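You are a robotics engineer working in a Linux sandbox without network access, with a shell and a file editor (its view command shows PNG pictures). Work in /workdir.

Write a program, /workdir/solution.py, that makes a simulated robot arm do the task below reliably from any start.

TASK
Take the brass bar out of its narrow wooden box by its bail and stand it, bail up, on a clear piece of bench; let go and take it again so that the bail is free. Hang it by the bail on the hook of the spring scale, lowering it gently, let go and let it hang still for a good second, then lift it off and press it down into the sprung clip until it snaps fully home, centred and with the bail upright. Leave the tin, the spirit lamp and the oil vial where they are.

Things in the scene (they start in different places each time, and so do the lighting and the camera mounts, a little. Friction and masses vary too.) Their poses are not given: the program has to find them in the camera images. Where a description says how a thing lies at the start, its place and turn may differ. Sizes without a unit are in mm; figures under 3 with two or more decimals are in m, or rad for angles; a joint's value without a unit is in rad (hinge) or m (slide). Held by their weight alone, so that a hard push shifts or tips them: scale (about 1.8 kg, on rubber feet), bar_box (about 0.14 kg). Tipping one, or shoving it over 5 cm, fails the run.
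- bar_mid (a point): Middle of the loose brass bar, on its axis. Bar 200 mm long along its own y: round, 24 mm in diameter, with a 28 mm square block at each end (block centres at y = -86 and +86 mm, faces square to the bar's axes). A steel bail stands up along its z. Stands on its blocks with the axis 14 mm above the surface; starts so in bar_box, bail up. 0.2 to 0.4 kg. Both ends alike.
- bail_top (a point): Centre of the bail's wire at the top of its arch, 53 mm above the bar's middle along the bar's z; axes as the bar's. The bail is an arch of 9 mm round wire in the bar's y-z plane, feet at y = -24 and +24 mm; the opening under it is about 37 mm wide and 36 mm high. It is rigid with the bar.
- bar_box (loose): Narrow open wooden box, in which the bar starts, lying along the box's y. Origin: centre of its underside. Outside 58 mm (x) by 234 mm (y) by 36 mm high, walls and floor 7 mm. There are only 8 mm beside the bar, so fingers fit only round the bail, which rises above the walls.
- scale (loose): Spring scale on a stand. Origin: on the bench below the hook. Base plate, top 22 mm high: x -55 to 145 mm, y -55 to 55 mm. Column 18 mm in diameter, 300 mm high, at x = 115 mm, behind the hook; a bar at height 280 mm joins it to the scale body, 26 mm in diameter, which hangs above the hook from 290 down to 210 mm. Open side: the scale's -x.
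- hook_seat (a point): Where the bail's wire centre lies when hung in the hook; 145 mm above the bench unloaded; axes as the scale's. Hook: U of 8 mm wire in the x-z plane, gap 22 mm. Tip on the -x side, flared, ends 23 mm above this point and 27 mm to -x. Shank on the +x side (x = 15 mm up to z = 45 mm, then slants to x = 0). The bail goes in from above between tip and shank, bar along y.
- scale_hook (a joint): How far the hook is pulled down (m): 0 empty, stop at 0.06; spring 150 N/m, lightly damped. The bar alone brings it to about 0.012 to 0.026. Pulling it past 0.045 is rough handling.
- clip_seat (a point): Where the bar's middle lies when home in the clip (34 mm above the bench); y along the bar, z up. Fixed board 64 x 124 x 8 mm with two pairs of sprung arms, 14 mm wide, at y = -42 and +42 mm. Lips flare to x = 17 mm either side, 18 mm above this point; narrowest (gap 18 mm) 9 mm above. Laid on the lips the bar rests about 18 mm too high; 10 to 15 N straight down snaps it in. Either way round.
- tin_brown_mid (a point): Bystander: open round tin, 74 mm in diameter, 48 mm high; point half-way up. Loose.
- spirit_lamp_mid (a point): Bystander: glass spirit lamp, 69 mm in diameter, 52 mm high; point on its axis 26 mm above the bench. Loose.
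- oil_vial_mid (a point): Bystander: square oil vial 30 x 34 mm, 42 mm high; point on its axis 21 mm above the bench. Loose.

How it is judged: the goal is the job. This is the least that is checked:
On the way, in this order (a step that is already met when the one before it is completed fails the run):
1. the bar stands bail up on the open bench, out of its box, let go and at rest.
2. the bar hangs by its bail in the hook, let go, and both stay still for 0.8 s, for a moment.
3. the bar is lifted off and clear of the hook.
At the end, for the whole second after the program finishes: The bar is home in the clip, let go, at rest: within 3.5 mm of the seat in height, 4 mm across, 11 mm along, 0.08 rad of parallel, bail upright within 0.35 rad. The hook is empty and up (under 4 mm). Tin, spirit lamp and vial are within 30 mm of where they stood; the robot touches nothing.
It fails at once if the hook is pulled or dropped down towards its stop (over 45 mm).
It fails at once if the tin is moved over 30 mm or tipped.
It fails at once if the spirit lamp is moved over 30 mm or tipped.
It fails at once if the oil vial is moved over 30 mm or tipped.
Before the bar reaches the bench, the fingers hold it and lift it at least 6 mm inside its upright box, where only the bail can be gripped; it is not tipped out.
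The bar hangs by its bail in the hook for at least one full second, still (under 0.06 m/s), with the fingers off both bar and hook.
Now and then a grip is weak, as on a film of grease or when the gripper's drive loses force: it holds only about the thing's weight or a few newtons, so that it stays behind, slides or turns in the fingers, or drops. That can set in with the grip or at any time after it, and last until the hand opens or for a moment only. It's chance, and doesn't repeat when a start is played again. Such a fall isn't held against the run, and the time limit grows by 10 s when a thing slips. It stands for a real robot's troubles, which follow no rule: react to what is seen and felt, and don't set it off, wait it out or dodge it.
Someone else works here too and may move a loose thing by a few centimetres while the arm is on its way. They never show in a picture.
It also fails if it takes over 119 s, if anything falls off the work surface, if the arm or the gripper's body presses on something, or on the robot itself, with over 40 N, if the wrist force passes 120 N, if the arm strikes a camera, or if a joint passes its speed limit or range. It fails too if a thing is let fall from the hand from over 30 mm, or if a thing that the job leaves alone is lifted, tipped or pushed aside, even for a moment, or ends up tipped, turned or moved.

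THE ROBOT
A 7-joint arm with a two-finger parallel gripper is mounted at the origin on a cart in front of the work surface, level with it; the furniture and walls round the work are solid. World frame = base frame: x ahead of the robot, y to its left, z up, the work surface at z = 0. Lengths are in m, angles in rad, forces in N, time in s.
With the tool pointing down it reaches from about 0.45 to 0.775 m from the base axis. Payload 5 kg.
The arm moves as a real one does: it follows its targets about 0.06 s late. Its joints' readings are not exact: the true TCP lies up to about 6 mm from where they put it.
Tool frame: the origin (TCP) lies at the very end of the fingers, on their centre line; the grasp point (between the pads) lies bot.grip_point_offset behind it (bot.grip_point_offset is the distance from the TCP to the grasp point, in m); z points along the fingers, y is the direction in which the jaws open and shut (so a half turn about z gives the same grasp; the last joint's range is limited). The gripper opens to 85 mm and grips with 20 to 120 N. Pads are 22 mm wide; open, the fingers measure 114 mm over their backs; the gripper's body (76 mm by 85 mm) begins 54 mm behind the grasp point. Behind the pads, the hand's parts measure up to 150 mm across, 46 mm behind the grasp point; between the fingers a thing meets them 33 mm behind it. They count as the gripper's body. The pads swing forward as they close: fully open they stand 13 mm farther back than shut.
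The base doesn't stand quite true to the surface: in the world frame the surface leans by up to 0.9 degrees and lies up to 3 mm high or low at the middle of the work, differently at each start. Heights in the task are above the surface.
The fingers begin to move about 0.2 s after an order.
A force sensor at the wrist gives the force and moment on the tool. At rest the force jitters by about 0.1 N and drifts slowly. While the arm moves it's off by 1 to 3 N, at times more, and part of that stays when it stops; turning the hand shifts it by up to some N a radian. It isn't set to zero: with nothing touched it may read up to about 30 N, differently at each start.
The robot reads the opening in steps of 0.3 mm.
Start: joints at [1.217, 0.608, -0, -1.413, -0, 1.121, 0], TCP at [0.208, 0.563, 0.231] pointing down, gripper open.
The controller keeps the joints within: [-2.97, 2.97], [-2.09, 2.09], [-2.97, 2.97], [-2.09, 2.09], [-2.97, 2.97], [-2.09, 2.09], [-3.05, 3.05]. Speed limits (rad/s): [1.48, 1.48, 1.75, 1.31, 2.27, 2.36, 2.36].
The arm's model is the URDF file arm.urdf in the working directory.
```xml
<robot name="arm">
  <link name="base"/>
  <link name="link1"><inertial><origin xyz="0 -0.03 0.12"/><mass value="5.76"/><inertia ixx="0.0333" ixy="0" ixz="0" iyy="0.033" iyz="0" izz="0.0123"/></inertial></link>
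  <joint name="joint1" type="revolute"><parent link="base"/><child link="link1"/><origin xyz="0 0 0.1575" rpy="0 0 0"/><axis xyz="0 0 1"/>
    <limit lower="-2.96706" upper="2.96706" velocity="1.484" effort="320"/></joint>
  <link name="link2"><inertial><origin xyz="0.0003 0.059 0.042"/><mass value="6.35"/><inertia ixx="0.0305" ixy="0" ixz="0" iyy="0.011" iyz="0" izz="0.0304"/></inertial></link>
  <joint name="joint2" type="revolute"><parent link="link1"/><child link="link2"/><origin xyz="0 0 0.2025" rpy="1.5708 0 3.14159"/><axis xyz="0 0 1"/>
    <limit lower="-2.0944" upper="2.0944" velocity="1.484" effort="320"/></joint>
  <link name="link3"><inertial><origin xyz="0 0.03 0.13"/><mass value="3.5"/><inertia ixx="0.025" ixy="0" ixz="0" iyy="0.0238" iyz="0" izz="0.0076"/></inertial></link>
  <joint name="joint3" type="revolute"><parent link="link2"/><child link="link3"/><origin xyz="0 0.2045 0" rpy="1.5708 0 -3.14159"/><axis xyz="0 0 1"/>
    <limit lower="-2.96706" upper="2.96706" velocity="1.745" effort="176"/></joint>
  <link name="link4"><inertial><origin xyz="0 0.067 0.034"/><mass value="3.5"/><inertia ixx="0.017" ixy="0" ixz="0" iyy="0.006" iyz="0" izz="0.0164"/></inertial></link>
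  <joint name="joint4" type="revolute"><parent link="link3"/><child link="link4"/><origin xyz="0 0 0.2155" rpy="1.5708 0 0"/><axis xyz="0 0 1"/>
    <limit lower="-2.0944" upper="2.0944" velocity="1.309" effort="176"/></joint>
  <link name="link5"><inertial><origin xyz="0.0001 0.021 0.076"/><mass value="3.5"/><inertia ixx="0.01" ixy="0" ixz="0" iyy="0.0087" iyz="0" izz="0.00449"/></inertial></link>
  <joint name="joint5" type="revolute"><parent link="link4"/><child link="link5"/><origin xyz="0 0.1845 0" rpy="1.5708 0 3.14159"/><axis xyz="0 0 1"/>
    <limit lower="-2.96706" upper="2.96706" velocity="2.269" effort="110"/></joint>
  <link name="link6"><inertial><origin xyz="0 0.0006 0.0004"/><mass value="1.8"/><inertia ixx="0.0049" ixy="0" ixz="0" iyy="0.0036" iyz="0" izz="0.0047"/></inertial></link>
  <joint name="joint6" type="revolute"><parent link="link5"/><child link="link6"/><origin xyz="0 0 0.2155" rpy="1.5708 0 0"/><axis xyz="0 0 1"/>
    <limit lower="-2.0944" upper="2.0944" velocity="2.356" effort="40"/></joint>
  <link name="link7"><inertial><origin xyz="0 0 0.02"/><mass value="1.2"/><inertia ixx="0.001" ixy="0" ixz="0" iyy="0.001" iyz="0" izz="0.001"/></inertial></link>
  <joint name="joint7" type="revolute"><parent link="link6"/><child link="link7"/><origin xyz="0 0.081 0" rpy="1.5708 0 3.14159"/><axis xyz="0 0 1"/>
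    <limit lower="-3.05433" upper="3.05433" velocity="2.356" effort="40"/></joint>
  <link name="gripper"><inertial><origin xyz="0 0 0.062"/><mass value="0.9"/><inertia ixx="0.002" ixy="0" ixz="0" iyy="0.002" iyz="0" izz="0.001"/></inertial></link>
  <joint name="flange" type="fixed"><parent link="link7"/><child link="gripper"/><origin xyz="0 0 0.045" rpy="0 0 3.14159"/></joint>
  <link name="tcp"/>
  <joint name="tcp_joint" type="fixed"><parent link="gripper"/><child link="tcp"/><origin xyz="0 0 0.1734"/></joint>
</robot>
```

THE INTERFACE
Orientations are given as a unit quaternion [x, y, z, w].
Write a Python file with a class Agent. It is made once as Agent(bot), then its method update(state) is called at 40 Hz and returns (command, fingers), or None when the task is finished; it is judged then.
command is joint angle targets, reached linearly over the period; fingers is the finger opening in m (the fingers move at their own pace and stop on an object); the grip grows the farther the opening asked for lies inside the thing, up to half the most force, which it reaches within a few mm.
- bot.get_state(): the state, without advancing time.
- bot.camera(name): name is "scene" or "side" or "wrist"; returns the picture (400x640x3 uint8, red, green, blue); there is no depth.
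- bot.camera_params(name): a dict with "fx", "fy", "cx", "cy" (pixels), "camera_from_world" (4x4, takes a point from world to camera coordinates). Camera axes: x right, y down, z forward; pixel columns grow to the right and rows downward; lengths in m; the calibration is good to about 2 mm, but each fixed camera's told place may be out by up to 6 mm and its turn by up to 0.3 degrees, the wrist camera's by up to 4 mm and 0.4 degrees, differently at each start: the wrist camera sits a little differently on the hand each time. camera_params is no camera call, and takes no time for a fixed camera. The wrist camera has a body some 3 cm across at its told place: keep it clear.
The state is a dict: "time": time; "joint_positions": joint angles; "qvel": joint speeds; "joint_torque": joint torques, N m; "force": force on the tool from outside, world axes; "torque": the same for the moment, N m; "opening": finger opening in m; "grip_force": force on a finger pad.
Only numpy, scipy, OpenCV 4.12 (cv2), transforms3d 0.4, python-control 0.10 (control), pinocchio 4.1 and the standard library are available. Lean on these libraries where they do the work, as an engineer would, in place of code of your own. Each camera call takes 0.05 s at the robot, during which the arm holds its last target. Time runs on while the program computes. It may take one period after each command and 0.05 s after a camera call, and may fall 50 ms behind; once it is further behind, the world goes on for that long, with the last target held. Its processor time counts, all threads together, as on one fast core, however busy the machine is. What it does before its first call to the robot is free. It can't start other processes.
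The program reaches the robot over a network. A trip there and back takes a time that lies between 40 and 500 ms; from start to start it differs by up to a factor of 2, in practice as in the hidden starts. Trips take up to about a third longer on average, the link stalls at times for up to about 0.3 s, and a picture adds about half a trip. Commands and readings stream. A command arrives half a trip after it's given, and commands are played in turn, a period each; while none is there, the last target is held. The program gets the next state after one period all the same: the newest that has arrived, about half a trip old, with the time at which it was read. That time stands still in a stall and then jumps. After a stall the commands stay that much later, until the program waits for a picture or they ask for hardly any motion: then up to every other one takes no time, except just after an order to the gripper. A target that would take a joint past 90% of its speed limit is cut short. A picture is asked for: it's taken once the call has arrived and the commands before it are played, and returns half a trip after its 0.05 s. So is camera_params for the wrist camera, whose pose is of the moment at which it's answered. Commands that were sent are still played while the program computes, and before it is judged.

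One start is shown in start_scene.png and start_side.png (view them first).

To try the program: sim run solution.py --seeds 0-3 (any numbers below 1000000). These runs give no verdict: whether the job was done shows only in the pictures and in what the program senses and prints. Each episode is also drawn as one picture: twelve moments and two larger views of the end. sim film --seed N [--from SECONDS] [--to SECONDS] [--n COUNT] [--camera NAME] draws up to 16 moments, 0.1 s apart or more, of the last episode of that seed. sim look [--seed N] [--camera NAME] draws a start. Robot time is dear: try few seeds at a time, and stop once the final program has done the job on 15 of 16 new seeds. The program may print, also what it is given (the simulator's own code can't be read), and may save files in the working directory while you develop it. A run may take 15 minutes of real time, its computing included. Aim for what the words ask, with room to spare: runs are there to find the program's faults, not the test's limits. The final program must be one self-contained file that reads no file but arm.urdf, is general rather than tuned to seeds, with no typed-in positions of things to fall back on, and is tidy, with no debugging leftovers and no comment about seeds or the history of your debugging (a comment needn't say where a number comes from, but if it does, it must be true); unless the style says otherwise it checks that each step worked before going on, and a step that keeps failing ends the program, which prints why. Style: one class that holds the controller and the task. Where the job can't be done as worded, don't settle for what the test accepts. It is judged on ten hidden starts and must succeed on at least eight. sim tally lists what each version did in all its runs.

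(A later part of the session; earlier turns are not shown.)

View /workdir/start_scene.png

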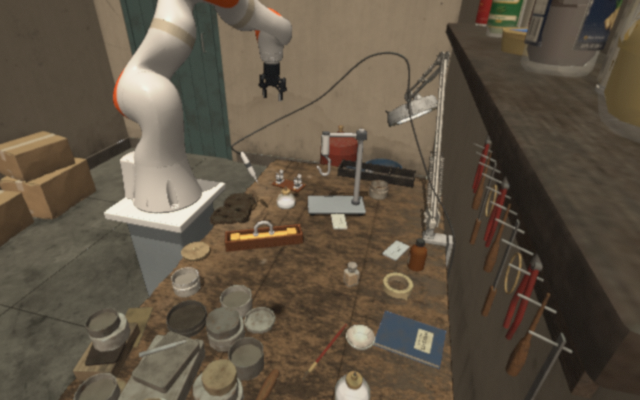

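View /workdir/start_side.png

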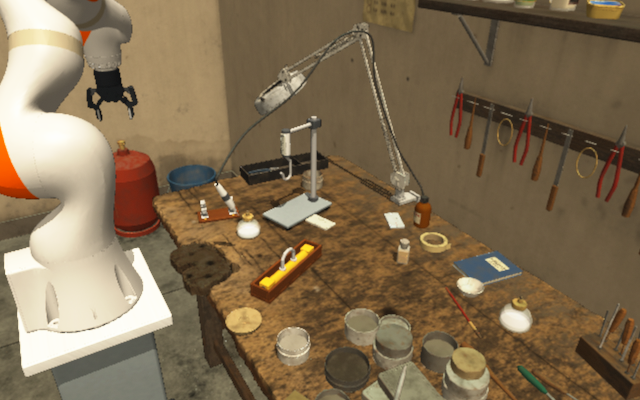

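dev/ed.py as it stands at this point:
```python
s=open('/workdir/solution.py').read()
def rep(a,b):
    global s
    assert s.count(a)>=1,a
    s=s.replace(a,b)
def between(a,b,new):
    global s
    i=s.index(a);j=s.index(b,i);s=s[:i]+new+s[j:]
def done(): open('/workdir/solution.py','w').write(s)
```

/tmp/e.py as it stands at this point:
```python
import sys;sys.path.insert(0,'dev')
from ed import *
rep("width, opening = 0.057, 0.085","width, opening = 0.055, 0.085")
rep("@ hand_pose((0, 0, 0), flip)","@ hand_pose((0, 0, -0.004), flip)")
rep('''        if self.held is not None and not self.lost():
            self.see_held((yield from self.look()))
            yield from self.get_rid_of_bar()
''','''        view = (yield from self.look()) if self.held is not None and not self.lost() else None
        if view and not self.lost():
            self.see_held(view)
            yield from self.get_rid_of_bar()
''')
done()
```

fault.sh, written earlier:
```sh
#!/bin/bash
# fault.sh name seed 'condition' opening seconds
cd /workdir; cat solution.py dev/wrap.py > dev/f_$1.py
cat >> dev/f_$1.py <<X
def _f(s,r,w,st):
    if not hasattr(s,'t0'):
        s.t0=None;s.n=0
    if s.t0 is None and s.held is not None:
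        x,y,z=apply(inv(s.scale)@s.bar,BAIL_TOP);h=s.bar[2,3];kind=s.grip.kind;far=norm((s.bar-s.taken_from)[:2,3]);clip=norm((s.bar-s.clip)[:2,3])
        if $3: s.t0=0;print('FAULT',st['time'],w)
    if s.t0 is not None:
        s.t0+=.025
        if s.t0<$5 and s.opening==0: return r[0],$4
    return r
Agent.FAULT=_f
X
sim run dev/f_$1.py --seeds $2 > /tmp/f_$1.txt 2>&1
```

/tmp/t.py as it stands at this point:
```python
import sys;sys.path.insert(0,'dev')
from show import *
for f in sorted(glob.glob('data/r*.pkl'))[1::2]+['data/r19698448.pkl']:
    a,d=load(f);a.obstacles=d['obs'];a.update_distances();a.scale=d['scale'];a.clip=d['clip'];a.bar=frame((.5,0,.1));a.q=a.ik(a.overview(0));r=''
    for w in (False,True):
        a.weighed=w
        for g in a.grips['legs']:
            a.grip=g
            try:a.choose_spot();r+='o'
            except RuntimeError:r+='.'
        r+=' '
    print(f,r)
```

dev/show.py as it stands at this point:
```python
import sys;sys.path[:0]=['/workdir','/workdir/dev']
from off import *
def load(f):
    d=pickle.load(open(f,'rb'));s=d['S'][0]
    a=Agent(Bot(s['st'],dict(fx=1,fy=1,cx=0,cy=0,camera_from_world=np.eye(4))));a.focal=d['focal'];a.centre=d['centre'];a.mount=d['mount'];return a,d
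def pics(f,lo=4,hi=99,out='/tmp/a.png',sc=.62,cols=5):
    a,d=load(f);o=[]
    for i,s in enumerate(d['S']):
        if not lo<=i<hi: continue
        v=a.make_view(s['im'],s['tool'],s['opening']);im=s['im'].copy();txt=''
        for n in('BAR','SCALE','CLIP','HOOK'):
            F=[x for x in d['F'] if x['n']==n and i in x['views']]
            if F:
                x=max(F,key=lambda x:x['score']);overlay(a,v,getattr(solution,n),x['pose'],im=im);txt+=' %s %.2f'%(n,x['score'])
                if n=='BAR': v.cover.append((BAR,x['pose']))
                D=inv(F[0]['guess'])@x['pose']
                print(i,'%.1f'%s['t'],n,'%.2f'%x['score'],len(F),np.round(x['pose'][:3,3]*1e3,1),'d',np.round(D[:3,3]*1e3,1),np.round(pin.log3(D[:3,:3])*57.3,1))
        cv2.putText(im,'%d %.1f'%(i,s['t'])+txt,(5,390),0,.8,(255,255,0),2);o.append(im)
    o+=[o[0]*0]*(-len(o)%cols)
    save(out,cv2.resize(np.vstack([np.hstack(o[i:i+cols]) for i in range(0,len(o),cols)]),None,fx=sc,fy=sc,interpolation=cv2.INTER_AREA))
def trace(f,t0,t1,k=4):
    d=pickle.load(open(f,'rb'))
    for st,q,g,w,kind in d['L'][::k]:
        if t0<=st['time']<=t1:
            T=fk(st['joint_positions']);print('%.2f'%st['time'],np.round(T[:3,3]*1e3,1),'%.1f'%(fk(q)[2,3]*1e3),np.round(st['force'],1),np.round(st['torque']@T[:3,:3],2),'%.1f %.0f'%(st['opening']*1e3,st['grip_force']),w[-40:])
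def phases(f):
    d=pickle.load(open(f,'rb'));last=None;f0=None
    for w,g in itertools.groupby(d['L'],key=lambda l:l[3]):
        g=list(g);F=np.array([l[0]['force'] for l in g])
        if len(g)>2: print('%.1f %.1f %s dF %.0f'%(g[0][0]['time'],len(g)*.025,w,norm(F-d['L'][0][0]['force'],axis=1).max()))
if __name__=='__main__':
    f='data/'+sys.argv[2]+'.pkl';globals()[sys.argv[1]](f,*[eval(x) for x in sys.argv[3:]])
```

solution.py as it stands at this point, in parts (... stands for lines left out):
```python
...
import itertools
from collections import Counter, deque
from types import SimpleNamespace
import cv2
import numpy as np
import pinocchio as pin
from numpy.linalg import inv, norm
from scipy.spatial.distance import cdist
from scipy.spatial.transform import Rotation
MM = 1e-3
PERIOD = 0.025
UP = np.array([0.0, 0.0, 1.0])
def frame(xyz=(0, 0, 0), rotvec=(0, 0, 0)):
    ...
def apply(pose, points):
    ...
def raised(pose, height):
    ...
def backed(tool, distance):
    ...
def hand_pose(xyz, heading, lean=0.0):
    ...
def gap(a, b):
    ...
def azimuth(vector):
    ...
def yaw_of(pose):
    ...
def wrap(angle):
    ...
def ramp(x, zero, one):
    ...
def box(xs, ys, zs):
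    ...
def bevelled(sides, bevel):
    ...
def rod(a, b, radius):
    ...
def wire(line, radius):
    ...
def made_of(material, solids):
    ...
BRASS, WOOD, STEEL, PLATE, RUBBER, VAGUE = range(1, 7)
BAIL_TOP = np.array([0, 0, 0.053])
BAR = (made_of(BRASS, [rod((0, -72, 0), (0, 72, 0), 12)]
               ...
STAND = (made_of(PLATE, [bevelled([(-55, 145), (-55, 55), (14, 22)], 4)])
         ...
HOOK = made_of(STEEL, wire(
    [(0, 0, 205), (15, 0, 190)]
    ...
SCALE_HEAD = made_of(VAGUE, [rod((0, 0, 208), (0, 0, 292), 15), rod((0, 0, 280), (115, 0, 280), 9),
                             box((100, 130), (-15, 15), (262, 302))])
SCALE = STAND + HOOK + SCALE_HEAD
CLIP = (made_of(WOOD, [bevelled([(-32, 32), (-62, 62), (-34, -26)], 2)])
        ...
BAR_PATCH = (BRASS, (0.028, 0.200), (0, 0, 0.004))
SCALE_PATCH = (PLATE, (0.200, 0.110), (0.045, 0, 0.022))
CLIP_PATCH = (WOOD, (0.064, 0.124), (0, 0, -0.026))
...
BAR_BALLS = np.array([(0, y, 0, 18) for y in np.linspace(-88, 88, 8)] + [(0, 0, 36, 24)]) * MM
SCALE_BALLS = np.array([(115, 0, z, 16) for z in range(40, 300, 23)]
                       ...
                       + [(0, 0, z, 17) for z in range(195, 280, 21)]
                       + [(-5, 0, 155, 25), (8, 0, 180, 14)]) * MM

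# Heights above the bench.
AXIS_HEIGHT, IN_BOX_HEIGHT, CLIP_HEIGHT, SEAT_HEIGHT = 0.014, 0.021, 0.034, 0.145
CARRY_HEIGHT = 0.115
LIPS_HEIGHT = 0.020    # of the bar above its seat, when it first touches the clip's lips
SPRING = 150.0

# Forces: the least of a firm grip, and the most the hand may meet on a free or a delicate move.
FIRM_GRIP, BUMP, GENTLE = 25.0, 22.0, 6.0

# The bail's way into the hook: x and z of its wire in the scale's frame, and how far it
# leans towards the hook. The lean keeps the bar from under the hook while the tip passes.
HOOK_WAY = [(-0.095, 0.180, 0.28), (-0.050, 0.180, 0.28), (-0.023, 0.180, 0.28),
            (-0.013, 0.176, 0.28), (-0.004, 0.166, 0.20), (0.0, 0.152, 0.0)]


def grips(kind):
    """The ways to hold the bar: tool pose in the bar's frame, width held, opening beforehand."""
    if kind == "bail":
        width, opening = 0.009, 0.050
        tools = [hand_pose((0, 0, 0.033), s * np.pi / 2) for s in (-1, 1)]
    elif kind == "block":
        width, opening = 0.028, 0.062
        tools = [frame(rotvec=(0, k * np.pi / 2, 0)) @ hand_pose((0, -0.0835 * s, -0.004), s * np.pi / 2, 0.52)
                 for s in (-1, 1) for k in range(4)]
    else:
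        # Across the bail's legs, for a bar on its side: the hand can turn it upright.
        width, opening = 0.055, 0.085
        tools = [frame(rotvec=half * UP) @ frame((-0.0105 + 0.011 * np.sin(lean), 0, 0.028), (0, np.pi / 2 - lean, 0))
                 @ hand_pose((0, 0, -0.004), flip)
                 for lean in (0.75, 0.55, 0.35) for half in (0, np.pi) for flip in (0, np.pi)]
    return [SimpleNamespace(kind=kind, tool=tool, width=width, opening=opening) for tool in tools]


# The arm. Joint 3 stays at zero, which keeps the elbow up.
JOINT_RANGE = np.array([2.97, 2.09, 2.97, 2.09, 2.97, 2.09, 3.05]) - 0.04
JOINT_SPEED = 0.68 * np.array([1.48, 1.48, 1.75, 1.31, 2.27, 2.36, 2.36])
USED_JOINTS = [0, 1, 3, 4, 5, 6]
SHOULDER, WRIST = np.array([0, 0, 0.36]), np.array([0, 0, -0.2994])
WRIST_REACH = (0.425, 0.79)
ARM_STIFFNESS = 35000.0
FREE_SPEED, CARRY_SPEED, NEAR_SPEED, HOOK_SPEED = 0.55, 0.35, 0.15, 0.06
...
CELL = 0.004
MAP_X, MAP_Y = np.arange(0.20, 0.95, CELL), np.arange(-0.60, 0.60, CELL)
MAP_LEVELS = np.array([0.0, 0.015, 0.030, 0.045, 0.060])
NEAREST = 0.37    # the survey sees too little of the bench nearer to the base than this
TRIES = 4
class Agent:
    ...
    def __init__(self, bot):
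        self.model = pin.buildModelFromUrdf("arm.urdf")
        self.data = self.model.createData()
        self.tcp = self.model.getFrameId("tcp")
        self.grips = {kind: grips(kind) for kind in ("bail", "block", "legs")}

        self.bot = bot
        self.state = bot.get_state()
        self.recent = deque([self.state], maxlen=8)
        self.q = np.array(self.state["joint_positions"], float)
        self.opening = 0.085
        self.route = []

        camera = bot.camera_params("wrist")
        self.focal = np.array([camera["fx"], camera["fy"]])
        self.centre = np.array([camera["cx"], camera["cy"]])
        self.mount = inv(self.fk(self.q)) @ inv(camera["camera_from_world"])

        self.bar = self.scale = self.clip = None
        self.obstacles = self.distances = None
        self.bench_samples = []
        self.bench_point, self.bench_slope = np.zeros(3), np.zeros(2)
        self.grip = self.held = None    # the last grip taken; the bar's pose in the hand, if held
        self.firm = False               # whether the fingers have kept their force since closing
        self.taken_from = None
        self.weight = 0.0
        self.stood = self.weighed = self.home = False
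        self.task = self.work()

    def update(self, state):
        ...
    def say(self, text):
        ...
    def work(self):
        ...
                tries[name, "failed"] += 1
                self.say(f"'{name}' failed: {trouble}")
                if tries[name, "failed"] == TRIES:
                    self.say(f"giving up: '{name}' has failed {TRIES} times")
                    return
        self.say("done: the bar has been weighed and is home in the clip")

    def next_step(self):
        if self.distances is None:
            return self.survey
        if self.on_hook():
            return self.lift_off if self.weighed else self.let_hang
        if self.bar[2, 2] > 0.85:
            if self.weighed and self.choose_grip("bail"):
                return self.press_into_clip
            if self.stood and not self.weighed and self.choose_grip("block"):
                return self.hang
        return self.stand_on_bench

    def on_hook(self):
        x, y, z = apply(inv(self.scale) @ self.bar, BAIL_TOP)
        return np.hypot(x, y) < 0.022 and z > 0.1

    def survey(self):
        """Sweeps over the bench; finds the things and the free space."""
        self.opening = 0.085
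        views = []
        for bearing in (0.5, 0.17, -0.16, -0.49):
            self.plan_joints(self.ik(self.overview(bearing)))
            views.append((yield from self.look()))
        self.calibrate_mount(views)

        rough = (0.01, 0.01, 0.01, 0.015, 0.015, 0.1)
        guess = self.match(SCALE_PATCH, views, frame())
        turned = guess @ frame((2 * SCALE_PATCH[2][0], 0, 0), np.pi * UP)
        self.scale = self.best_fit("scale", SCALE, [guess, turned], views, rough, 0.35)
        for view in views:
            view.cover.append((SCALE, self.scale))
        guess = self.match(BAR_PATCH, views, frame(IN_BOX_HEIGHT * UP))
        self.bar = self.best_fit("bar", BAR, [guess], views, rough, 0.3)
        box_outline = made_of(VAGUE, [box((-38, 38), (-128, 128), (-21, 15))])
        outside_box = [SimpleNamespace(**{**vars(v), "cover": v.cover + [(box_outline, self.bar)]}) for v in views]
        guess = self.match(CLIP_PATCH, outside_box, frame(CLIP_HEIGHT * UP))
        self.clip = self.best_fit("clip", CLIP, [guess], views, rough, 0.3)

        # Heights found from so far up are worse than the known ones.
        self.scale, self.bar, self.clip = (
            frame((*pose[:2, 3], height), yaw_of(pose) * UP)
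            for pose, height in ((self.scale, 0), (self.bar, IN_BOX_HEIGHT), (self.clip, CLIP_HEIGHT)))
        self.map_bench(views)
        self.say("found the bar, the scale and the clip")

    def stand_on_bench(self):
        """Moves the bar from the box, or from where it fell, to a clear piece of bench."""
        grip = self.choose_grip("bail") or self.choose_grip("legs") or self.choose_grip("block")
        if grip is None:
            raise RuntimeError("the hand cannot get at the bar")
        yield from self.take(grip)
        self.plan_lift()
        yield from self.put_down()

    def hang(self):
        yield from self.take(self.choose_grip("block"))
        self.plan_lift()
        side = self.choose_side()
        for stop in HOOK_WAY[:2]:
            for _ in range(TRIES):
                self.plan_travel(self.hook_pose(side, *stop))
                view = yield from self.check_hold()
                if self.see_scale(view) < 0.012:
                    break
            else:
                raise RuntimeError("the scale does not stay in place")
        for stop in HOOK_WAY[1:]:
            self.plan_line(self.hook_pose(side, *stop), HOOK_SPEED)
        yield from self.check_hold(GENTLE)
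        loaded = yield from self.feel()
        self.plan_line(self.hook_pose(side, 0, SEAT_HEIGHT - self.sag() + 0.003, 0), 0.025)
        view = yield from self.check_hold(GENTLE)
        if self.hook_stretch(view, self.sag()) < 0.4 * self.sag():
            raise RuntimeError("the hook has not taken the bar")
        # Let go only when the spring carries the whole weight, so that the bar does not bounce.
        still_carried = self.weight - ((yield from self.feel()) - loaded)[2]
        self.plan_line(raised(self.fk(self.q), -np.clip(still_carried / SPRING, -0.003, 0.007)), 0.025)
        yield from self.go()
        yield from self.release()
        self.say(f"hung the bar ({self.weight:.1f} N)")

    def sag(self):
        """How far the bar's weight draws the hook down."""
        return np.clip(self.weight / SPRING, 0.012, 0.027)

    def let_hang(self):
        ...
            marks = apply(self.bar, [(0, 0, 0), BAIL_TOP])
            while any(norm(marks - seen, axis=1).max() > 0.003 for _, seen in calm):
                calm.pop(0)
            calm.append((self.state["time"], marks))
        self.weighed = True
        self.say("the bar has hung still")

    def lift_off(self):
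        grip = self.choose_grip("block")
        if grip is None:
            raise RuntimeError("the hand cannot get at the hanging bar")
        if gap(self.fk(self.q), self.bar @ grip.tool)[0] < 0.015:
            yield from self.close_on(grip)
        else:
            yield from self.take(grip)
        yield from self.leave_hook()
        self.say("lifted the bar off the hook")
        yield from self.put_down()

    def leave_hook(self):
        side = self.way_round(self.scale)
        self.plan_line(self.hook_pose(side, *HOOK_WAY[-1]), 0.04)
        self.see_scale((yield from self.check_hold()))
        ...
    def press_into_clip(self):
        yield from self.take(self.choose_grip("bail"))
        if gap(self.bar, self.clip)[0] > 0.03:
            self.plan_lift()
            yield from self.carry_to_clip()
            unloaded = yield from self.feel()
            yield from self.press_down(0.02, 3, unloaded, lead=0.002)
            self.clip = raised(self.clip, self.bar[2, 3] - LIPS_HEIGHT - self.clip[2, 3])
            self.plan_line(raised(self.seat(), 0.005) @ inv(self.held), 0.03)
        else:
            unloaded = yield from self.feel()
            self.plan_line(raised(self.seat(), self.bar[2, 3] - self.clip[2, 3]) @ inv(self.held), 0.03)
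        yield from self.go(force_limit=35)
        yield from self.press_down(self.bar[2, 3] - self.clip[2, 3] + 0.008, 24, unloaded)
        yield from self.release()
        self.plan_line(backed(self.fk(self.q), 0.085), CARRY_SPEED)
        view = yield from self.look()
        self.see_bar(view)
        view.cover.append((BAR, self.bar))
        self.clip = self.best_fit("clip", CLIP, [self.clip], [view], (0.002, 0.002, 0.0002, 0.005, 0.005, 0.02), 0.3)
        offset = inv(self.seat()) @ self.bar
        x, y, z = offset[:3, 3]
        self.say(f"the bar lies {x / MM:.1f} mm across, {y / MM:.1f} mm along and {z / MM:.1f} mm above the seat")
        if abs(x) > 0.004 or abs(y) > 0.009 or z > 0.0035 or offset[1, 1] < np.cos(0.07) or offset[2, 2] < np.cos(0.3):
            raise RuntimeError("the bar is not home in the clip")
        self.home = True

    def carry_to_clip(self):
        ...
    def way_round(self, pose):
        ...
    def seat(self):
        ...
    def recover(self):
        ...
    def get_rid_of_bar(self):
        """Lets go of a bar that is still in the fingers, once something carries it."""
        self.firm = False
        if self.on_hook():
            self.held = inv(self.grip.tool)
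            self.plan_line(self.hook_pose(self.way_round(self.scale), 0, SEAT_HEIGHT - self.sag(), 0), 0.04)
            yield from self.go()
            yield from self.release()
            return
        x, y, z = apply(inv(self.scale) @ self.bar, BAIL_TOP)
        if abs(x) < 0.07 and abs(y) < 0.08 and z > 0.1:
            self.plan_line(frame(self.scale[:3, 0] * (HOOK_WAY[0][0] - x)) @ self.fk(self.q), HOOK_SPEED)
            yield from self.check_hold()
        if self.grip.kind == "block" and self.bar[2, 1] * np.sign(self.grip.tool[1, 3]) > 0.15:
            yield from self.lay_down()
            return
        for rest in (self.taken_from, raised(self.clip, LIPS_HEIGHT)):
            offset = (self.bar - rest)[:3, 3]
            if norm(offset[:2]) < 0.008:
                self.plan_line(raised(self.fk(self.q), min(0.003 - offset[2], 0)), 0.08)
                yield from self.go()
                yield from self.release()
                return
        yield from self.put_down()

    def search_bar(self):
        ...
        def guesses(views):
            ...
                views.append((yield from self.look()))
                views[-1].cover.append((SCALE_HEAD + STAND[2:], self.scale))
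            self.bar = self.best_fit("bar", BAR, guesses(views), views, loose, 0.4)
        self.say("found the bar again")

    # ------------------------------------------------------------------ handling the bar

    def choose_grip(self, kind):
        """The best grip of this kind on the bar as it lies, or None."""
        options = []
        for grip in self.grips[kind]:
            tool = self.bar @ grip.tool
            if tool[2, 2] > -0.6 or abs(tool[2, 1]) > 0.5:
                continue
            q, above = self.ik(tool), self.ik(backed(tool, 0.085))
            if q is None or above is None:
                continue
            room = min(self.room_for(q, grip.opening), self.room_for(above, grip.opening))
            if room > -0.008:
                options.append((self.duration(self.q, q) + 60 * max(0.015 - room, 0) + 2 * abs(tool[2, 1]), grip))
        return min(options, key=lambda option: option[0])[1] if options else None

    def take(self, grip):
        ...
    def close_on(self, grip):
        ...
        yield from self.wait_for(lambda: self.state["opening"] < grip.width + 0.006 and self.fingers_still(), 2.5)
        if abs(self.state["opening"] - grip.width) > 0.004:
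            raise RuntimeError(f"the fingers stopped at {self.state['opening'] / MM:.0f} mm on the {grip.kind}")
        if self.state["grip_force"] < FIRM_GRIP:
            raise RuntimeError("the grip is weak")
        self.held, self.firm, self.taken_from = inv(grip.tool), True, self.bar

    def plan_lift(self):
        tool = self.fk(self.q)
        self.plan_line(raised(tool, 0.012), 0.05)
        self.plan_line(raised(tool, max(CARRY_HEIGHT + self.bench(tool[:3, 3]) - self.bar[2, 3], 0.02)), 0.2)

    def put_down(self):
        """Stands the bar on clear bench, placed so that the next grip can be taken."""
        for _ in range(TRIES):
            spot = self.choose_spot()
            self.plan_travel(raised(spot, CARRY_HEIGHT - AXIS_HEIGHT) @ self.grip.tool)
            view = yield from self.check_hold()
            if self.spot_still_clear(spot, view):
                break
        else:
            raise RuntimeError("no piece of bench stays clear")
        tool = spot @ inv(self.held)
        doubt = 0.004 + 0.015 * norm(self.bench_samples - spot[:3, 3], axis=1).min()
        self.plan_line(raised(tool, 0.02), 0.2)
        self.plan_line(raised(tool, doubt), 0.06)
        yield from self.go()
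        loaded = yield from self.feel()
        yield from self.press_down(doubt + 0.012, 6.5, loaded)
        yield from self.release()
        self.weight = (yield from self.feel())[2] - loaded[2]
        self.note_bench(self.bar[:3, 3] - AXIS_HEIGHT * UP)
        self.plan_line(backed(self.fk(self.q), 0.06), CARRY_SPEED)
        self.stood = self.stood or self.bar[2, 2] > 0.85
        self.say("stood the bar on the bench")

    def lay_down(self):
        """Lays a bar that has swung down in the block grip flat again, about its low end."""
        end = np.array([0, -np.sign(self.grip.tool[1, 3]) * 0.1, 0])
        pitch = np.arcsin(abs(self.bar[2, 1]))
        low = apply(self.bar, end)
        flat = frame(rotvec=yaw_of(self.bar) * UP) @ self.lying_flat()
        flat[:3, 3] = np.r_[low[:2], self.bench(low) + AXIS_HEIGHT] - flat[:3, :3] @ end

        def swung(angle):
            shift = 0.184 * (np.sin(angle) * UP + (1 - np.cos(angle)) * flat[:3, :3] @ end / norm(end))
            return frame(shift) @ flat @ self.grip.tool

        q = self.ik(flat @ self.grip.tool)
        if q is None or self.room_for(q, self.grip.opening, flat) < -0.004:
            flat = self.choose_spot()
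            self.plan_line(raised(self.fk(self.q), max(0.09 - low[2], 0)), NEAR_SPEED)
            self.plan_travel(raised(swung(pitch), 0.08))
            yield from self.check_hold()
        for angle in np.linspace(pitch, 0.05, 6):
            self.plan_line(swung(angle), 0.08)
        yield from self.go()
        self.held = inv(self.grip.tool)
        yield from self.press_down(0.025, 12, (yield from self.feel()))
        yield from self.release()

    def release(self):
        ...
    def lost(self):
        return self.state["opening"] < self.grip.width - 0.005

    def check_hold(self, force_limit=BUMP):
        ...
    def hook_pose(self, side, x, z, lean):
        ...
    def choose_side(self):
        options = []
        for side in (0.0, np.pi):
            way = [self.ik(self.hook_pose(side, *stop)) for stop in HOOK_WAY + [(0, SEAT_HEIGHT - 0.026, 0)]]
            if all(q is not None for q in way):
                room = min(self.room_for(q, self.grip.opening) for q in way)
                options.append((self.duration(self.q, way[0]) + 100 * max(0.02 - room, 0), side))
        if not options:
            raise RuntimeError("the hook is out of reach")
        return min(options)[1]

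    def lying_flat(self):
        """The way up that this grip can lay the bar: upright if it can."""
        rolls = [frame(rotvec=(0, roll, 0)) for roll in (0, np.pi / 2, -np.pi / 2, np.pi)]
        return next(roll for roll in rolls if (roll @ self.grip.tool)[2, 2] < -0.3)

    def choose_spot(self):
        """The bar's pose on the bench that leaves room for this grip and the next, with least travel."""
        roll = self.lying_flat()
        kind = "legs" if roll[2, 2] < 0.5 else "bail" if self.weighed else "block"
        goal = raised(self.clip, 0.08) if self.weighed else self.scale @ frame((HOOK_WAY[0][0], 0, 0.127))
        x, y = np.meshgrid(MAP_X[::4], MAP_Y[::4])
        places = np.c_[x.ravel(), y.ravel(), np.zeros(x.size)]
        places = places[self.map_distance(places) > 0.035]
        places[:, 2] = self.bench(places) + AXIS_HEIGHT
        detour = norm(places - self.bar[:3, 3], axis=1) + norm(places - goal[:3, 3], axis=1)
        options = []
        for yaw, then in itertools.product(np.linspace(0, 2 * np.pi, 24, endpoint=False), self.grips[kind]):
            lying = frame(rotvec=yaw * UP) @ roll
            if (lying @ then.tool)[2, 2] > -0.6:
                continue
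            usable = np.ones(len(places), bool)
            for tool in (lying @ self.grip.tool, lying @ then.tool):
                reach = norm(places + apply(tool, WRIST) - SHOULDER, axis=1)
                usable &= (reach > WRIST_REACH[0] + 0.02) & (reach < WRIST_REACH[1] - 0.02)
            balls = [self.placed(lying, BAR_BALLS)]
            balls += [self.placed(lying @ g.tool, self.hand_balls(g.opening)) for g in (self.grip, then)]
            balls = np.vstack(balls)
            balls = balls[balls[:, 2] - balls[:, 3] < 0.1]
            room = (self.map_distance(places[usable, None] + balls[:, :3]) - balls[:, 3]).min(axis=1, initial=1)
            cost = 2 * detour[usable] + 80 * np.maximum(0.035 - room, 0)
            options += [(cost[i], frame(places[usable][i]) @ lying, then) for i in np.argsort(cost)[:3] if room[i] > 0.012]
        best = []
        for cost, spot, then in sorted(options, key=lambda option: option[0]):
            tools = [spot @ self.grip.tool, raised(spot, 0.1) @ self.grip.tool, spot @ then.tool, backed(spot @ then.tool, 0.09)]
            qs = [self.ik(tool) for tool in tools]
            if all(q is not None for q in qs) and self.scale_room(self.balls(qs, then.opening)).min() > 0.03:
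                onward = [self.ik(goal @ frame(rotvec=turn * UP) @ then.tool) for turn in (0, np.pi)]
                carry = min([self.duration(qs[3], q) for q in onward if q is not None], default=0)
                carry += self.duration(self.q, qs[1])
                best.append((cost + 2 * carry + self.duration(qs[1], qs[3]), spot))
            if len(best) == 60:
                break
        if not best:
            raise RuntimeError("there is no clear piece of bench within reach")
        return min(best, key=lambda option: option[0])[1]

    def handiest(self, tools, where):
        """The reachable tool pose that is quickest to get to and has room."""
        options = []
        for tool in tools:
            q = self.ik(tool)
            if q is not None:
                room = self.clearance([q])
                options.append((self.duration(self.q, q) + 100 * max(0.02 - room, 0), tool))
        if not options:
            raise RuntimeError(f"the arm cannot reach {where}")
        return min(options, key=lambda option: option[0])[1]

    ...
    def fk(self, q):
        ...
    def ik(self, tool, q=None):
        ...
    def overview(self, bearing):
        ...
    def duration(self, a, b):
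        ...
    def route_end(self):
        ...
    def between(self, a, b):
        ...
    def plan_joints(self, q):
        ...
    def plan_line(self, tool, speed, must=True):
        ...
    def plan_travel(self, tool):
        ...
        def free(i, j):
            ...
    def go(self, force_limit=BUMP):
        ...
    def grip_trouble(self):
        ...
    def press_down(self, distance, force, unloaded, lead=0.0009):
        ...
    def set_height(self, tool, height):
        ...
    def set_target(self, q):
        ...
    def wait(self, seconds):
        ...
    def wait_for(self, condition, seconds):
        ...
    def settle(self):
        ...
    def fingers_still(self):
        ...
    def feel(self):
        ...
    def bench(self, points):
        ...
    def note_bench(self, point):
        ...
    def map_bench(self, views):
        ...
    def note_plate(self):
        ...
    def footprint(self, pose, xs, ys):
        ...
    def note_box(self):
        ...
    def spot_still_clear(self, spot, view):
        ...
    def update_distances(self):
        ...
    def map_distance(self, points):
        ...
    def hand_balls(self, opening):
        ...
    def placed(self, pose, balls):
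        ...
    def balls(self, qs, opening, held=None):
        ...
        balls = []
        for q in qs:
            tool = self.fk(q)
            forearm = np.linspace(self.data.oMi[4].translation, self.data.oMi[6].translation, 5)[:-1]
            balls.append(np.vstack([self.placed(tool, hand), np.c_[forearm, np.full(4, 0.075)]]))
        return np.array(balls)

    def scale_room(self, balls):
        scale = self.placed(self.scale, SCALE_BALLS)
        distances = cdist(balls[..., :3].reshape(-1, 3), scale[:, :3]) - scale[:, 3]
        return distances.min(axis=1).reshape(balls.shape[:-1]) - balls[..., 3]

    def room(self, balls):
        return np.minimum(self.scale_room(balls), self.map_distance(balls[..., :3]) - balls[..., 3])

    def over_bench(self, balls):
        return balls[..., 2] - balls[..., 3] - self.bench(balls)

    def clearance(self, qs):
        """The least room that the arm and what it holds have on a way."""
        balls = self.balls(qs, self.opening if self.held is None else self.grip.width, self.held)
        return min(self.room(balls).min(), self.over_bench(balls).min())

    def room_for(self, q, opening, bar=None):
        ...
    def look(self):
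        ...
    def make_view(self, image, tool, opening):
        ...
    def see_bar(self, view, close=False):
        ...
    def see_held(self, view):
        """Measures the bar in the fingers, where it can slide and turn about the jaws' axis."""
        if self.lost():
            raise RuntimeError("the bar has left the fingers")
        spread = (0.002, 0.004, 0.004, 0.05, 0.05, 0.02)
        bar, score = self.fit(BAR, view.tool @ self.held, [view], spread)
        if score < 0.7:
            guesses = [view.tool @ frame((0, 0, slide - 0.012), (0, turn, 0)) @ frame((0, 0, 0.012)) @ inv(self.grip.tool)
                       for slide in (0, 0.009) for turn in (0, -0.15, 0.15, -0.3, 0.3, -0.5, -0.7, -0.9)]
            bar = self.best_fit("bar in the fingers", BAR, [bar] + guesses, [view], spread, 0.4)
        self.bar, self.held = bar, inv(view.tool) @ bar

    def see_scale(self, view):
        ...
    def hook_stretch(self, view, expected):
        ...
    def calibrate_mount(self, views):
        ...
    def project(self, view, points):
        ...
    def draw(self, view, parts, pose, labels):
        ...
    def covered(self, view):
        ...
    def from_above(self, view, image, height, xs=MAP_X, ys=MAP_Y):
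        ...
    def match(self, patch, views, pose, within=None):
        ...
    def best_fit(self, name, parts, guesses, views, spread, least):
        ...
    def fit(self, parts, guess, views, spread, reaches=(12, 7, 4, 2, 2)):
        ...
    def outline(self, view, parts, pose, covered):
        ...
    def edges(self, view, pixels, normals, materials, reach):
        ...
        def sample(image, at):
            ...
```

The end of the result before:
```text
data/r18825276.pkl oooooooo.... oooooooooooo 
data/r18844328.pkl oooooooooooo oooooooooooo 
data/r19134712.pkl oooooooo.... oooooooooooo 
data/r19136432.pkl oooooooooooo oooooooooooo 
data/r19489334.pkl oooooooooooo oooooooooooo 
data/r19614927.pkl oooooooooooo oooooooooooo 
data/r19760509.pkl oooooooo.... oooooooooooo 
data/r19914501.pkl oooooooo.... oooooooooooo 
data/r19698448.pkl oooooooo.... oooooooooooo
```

```bash
cd /workdir; cat > /tmp/e.py <<'E'
import sys;sys.path.insert(0,'dev')
from ed import *
between("    def next_step(self):","    def survey(self):",'''    def next_step(self):
        if self.distances is None:
            return self.survey
        if self.on_hook():
            return self.lift_off if self.weighed else self.let_hang
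        if self.bar[2, 2] > 0.85:
            if self.weighed and self.usable_grips("bail"):
                return self.press_into_clip
            if self.stood and not self.weighed and self.usable_grips("block"):
                return self.hang
        return self.stand_on_bench

    def bail_at_scale(self):
        return apply(inv(self.scale) @ self.bar, BAIL_TOP)

    def on_hook(self):
        """A loose bar this high up near the hook can only be hanging, even if the scale has moved."""
        x, y, z = self.bail_at_scale()
        return np.hypot(x, y) < (0.06 if self.held is None else 0.022) and z > 0.1

''')
between('''        grip = self.choose_grip("bail") or''','''        yield from self.take(grip)''','''        options = (grip for kind in ("bail", "legs", "block") for grip in self.usable_grips(kind))
        grip = next((grip for grip in options if self.find_spot(grip) is not None), None)
        if grip is None:
            raise RuntimeError("no grip both gets at the bar and can put it on clear bench")
''')
rep('self.take(self.choose_grip("block"))','self.take(self.usable_grips("block")[0])')
rep('self.take(self.choose_grip("bail"))','self.take(self.usable_grips("bail")[0])')
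between("    def lift_off(self):","        yield from self.leave_hook()",'''    def lift_off(self):
        options = self.usable_grips("block")
        if not options:
            raise RuntimeError("the hand cannot get at the hanging bar")
        if gap(self.fk(self.q), self.bar @ options[0].tool)[0] < 0.015:
            yield from self.close_on(options[0])
        else:
            yield from self.take(options[0])
        # The hanging bar shows where the hook is now.
        self.scale = self.scale @ frame((*self.bail_at_scale()[:2], 0))
''')
between("    def choose_grip(self","        options = []",'''    def usable_grips(self, kind):
        """The grips of this kind that can be taken on the bar as it lies, the best first."""
''')
rep('''        return min(options, key=lambda option: option[0])[1] if options else None''','''        return [grip for _, grip in sorted(options, key=lambda option: option[0])]''')
between("    def lying_flat(self):","        goal = raised",'''    def lying_flat(self, grip):
        """The way up that this grip can lay the bar: upright if it can."""
        rolls = [frame(rotvec=(0, roll, 0)) for roll in (0, np.pi / 2, -np.pi / 2, np.pi)]
        return next(roll for roll in rolls if (roll @ grip.tool)[2, 2] < -0.3)

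    def choose_spot(self):
        spot = self.find_spot(self.grip)
        if spot is None:
            raise RuntimeError("there is no clear piece of bench within reach")
        return spot

    def find_spot(self, grip):
        """The bar's pose on the bench that leaves room for this grip and the next, with least travel."""
        roll = self.lying_flat(grip)
        kind = "legs" if roll[2, 2] < 0.5 else "bail" if self.weighed else "block"
''')
import ed
i=ed.s.index("    def find_spot");j=ed.s.index("    def handiest")
b=ed.s[i:j].replace("self.grip.","grip.").replace("(self.grip, then)","(grip, then)").replace('''        if not best:
            raise RuntimeError("there is no clear piece of bench within reach")
        return min(best, key=lambda option: option[0])[1]''','''        return min(best, key=lambda option: option[0])[1] if best else None''')
ed.s=ed.s[:i]+b+ed.s[j:]
rep("self.lying_flat()","self.lying_flat(self.grip)")
rep("for lean in (0.75, 0.55, 0.35)","for lean in (0.75, 0.55)")
rep('''        self.weight = (yield from self.feel())[2] - loaded[2]''','''        self.weight = np.clip((yield from self.feel())[2] - loaded[2], *BAR_WEIGHTS)''')
rep("self.weight = 0.0","self.weight = np.mean(BAR_WEIGHTS)")
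rep("SPRING = 150.0\n","SPRING = 150.0\nBAR_WEIGHTS = (1.9, 4.0)\n")
rep("np.clip(self.weight / SPRING, 0.012, 0.027)","self.weight / SPRING")
rep("self.plan_line(backed(self.fk(self.q), 0.06), CARRY_SPEED)","self.plan_line(backed(self.fk(self.q), 0.06), CARRY_SPEED, must=False)")
rep('''        return self.state["opening"] < self.grip.width - 0.005''','''        opening = self.state["opening"]
        return opening < 0.003 or (opening < self.grip.width - 0.005 and self.state["grip_force"] < 2)''')
rep("for slide in (0, 0.009) for turn in (0, -0.15, 0.15, -0.3, 0.3, -0.5, -0.7, -0.9)]","for slide, turn in SLIPS]")
rep("def grips(kind):",'''# Where to look for a bar that has slipped: slid out along the fingers, turned about the jaws' axis.
SLIPS = ([(slide, 0) for slide in (-0.02, -0.01, 0.016)]
         + list(itertools.product((0, 0.009), (0, -0.15, 0.15, -0.3, 0.3, -0.5, -0.7, -0.9))))


def grips(kind):''')
rep("\n\n\n# Where to look","\n\n# Where to look")
rep('''        yield from self.check_hold(GENTLE)
        loaded''','''        if self.see_scale((yield from self.check_hold(GENTLE))) > 0.008:
            raise RuntimeError("the scale has moved")
        loaded''')
between('''        if self.on_hook():
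            self.held = inv(self.grip.tool)''','''        if self.grip.kind == "block" and self.bar''','''        if self.on_hook():
            side = self.way_round(self.scale)
            x, _, z = self.bail_at_scale()
            for stop in HOOK_WAY:
                if stop[0] > x and stop[1] < z:
                    self.plan_line(self.hook_pose(side, *stop), HOOK_SPEED, must=False)
            self.plan_line(self.hook_pose(side, 0, SEAT_HEIGHT - self.sag(), 0), 0.04, must=False)
            yield from self.go(GENTLE)
            view = yield from self.look()
            view.cover.append((BAR, self.bar))
            if self.hook_stretch(view, self.sag()) > 0.4 * self.sag():
                yield from self.release()
                return
        x, y, z = self.bail_at_scale()
        if abs(x) < 0.07 and abs(y) < 0.08 and z > 0.1:
            self.plan_line(frame(self.scale[:3, 0] * (HOOK_WAY[0][0] - x)) @ self.fk(self.q), HOOK_SPEED)
            yield from self.check_hold(2 * GENTLE)
''')
rep("self.bar[2, 3] - LIPS_HEIGHT - self.clip[2, 3])","np.clip(self.bar[2, 3] - LIPS_HEIGHT - self.clip[2, 3], -0.008, 0.008))")
between("    def scale_room(self, balls):","    def over_bench",'''    def room_between(self, balls, others):
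        distances = cdist(balls[..., :3].reshape(-1, 3), others[:, :3]) - others[:, 3]
        return distances.min(axis=1).reshape(balls.shape[:-1]) - balls[..., 3]

    def scale_room(self, balls):
        return self.room_between(balls, self.placed(self.scale, SCALE_BALLS))

    def room(self, balls):
        return np.minimum(self.scale_room(balls), self.map_distance(balls[..., :3]) - balls[..., 3])

''')
rep('''        return min(self.room(balls).min(), self.over_bench(balls).min())
''','''        room = min(self.room(balls).min(), self.over_bench(balls).min())
        if self.held is None:
            room = min(room, self.room_between(balls, self.placed(self.bar, BAR_BALLS)).min() + 0.005)
        return room
''')
done()
E
python /tmp/e.py; cat > dev/fallen.py <<'E'
import sys;sys.path.insert(0,'dev')
from show import *
rng=np.random.default_rng(0);C=Counter();o=[]
for f in sorted(glob.glob('data/r*.pkl'))[5::2]:
    a,d=load(f);a.obstacles=d['obs'];a.update_distances();a.scale=d['scale'];a.clip=d['clip'];a.bench_samples=[np.zeros(3)];a.stood=True
    P=[a.fk(l[1])@inv(a.grips[l[4]][0].tool) for l in d['L'] if l[4] and l[4]!='legs' and 'go' in l[3]];bad=[];good=[]
    for k in range(30):
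        p=P[rng.integers(len(P))];xy=p[:2,3]+rng.normal(0,.02,2);roll=rng.choice([0,1.57,-1.57])
        a.bar=frame((*xy,.014),(yaw_of(p)+rng.normal(0,.2))*UP)@frame(rotvec=(0,roll,0))
        b=a.placed(a.bar,BAR_BALLS);tag='bench'
        if a.map_distance(b[:,:3]).min()<.008:
            x,y,_=apply(inv(a.scale),a.bar[:3,3])
            if -.05<x<.08 and abs(y)<.04: a.bar[2,3]=.034;tag='plate'
            else: continue
        a.weighed=bool(k%2);a.q=a.ik(a.overview(azimuth(xy)));a.held=None;a.route=[]
        kind=next(((kd,g) for kd in('bail','legs','block') for g in a.usable_grips(kd) if a.find_spot(g) is not None),None)
        r='none'
        if kind:
            r=kind[0];g=kind[1];a.opening=g.opening
            try:
                a.plan_travel(backed(a.bar@g.tool,.09));a.plan_line(a.bar@g.tool,.1);a.q=a.route[-1][0];a.route=[];a.grip=g;a.held=inv(g.tool);a.plan_lift()
                a.plan_travel(raised(a.choose_spot(),.101)@g.tool)
            except RuntimeError as e: r+=' '+str(e)
        C[tag,'up' if roll==0 else 'side',r]+=1
        (bad if r=='none' or ' ' in r else good).append(a.bar)
    o.append(mapim(a,[(b,(0,120,0)) for b in good]+[(b,(255,0,0)) for b in bad]))
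for k in sorted(C):print(k,C[k])
o+=[o[0]*0]*(-len(o)%3)
save('/tmp/a.png',np.vstack([np.hstack(o[i:i+3]) for i in range(0,len(o),3)]))
E
OMP_NUM_THREADS=1 python dev/fallen.py
```

View /tmp/a.png

```text
('bench', 'side', 'block') 32
('bench', 'side', 'legs') 16
('bench', 'side', 'none') 2
('bench', 'up', 'bail') 21
('bench', 'up', 'block') 1
('plate', 'side', 'block') 27
('plate', 'side', 'legs') 2
('plate', 'side', 'legs there is no clear way') 2
('plate', 'side', 'none') 3
('plate', 'up', 'block') 14
('plate', 'up', 'none') 2
```

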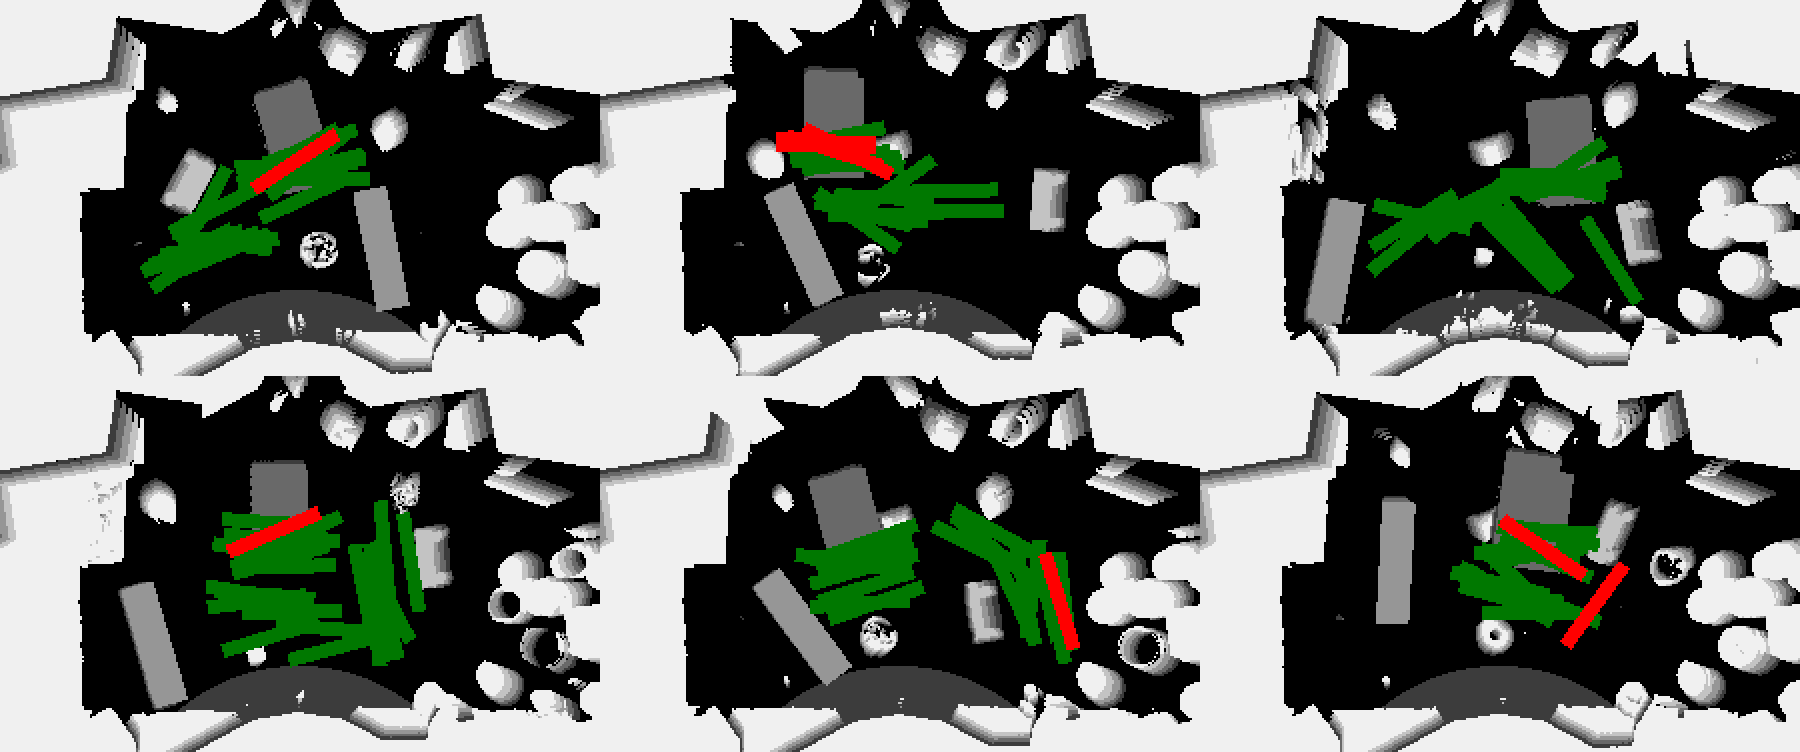

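```bash
cd /workdir; cat > /tmp/e.py <<'E'
import sys;sys.path.insert(0,'dev')
from ed import *
between("def grips(kind):","# The arm.",'''def make_grips(kind, width, opening, tools):
    """Ways to hold the bar: the width held, the opening beforehand, the tool's pose in the bar's frame."""
    return [SimpleNamespace(kind=kind, width=width, opening=opening, tool=tool) for tool in tools]


def block_grips(*leans):
    """On either end block, from any side, as deep as the bench lets the leaning pads go."""
    tools = []
    for lean, end, side in itertools.product(leans, (-1, 1), range(4)):
        z = 0.011 * np.sin(lean) - 0.0095
        tools.append(frame(rotvec=(0, side * np.pi / 2, 0))
                     @ hand_pose((0, -end * (0.086 + z * np.tan(lean)), z), end * np.pi / 2, lean))
    return make_grips("block", 0.028, 0.062, tools)


def leg_grips():
    """Across the bail's legs, half-way between two faces of the bar: turns a bar on its side upright."""
    tools = [frame(rotvec=side * UP) @ frame((0.011 * np.sin(lean) - 0.0105, 0, 0.028), (0, np.pi / 2 - lean, 0))
             @ hand_pose((0, 0, -0.004), flip)
             for lean, side, flip in itertools.product((0.75, 0.55), (0, np.pi), (0, np.pi))]
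    return make_grips("legs", 0.055, 0.085, tools)


# The first two do the job; the others are for a bar that has fallen.
GRIPS = {"bail": make_grips("bail", 0.009, 0.050, [hand_pose((0, 0, 0.033), s * np.pi / 2) for s in (-1, 1)]),
         "block": block_grips(0.52), "legs": leg_grips(), "other block": block_grips(0.1, 0.8)}

''')
rep('''        self.grips = {kind: grips(kind) for kind in ("bail", "block", "legs")}\n''','')
rep("self.grips[kind]","GRIPS[kind]")
rep('for kind in ("bail", "legs", "block") for grip','for kind in ("bail", "legs", "block", "other block") for grip')
between("    def plan_lift(self):","    def put_down",'''    def plan_lift(self):
        """Up to carrying height; from under the hook, out to the scale's open side first."""
        tool = self.fk(self.q)
        low = raised(tool, 0.025)
        high = raised(tool, max(CARRY_HEIGHT + self.bench(tool[:3, 3]) - self.bar[2, 3], 0.025))
        self.plan_line(raised(tool, 0.012), 0.05)
        begun, options = self.route, []
        for distance in (0, 0.03, 0.06, 0.09, 0.12):
            out = frame(-distance * self.scale[:3, 0])
            self.route = list(begun)
            for stop in (low, out @ low, out @ high):
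                self.plan_line(stop, NEAR_SPEED if distance else 0.2, must=False)
            room = self.scale_room(self.balls([q for q, _ in self.route], self.grip.width, self.held))
            options.append((min(room.min(), room[-1].min() - 0.01), self.route))
            if options[-1][0] > 0.008:
                break
        self.route = max(options, key=lambda option: option[0])[1]

''')
done()
E
python /tmp/e.py; sed -i "s/a\.grips/GRIPS/g; s/for kd in('bail','legs','block')/for kd in('bail','legs','block','other block')/" dev/fallen.py; sed -i "s/a.plan_lift()/a.plan_lift();r+='!'*int(a.scale_room(a.balls([q for q,_ in a.route],g.width,a.held)).min()<0)/; s/if r=='none' or ' ' in r/if r=='none' or len(r)>13 or '!' in r/" dev/fallen.py;  OMP_NUM_THREADS=1 python dev/fallen.py
dev/fault.sh B 9 "kind=='block' and x>-.04 and abs(y)<.02 and z>.17" .034 .4; dev/fault.sh D 14 "kind=='block' and x>-.012 and abs(y)<.02 and z>.15" .0279 .2; dev/fault.sh F 15 "kind=='block' and x>-.03 and abs(y)<.02 and z>.17" .034 .4; cat /tmp/f_[BDF].txt
```

```text
('bench', 'side', 'block') 32
('bench', 'side', 'legs') 15
('bench', 'side', 'legs!') 1
('bench', 'side', 'none') 1
('bench', 'side', 'other block') 1
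('bench', 'up', 'bail') 21
('bench', 'up', 'block') 1
('plate', 'side', 'block') 27
('plate', 'side', 'legs') 3
('plate', 'side', 'legs! there is no clear way') 1
('plate', 'side', 'none') 3
('plate', 'up', 'block') 14
('plate', 'up', 'none') 2
seed 9: ran (36.9 s, 1.69 s of it while the program computed)
  peaks (forces smoothed over 0.04 s; joint_speed as a share of its limit): {'wrist_N': 12.49, 'joint_speed': 0.69}; upsets: ['scale was moved 22 mm at 10.1 s']
  printed:
       4.2 s  found the bar, the scale and the clip
      19.3 s  stood the bar on the bench
    FAULT 29.05 hang/check_hold/go
      29.5 s  'hang' failed: the grip has weakened
      31.8 s  found the bar again
      31.8 s  'stand on bench' failed: no grip both gets at the bar and can put it on clear bench
      33.0 s  found the bar again
      33.0 s  'stand on bench' failed: no grip both gets at the bar and can put it on clear bench
      34.3 s  found the bar again
      34.3 s  'stand on bench' failed: no grip both gets at the bar and can put it on clear bench
      35.3 s  found the bar again
      35.3 s  'stand on bench' failed: no grip both gets at the bar and can put it on clear bench
      35.3 s  giving up: 'stand on bench' has failed 4 times
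    data/r20190932.pkl
seed 9 drawn, picture: /workdir/pics/film_28_9.png
1 run
seed 14: ran (74.18 s, 1.75 s of it while the program computed)
  peaks (forces smoothed over 0.04 s; joint_speed as a share of its limit): {'wrist_N': 45.73, 'joint_speed': 0.69}
  printed:
       5.1 s  found the bar, the scale and the clip
      19.1 s  stood the bar on the bench
    FAULT 27.4833 hang/check_hold/go
      28.0 s  'hang' failed: the grip has weakened
      36.1 s  found the bar again
      38.9 s  the bar has hung still
      48.6 s  lifted the bar off the hook
      58.1 s  stood the bar on the bench
      72.6 s  the bar lies 0.3 mm across, 1.3 mm along and 1.3 mm above the seat
      72.6 s  done: the bar has been weighed and is home in the clip
    data/r20272554.pkl
seed 14 drawn, picture: /workdir/pics/film_29_14.png
1 run
seed 15: ran (65.54 s, 1.52 s of it while the program computed)
  peaks (forces smoothed over 0.04 s; joint_speed as a share of its limit): {'wrist_N': 25.05, 'joint_speed': 0.69}
  printed:
       4.7 s  found the bar, the scale and the clip
      16.1 s  stood the bar on the bench
    FAULT 23.6667 hang/check_hold/go
      24.2 s  'hang' failed: the grip has weakened
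      29.9 s  found the bar again
      32.8 s  the bar has hung still
      41.9 s  lifted the bar off the hook
      49.9 s  stood the bar on the bench
      64.0 s  the bar lies -0.9 mm across, -4.3 mm along and -0.4 mm above the seat
      64.0 s  done: the bar has been weighed and is home in the clip
    data/r20362756.pkl
seed 15 drawn, picture: /workdir/pics/film_30_15.png
1 run
```

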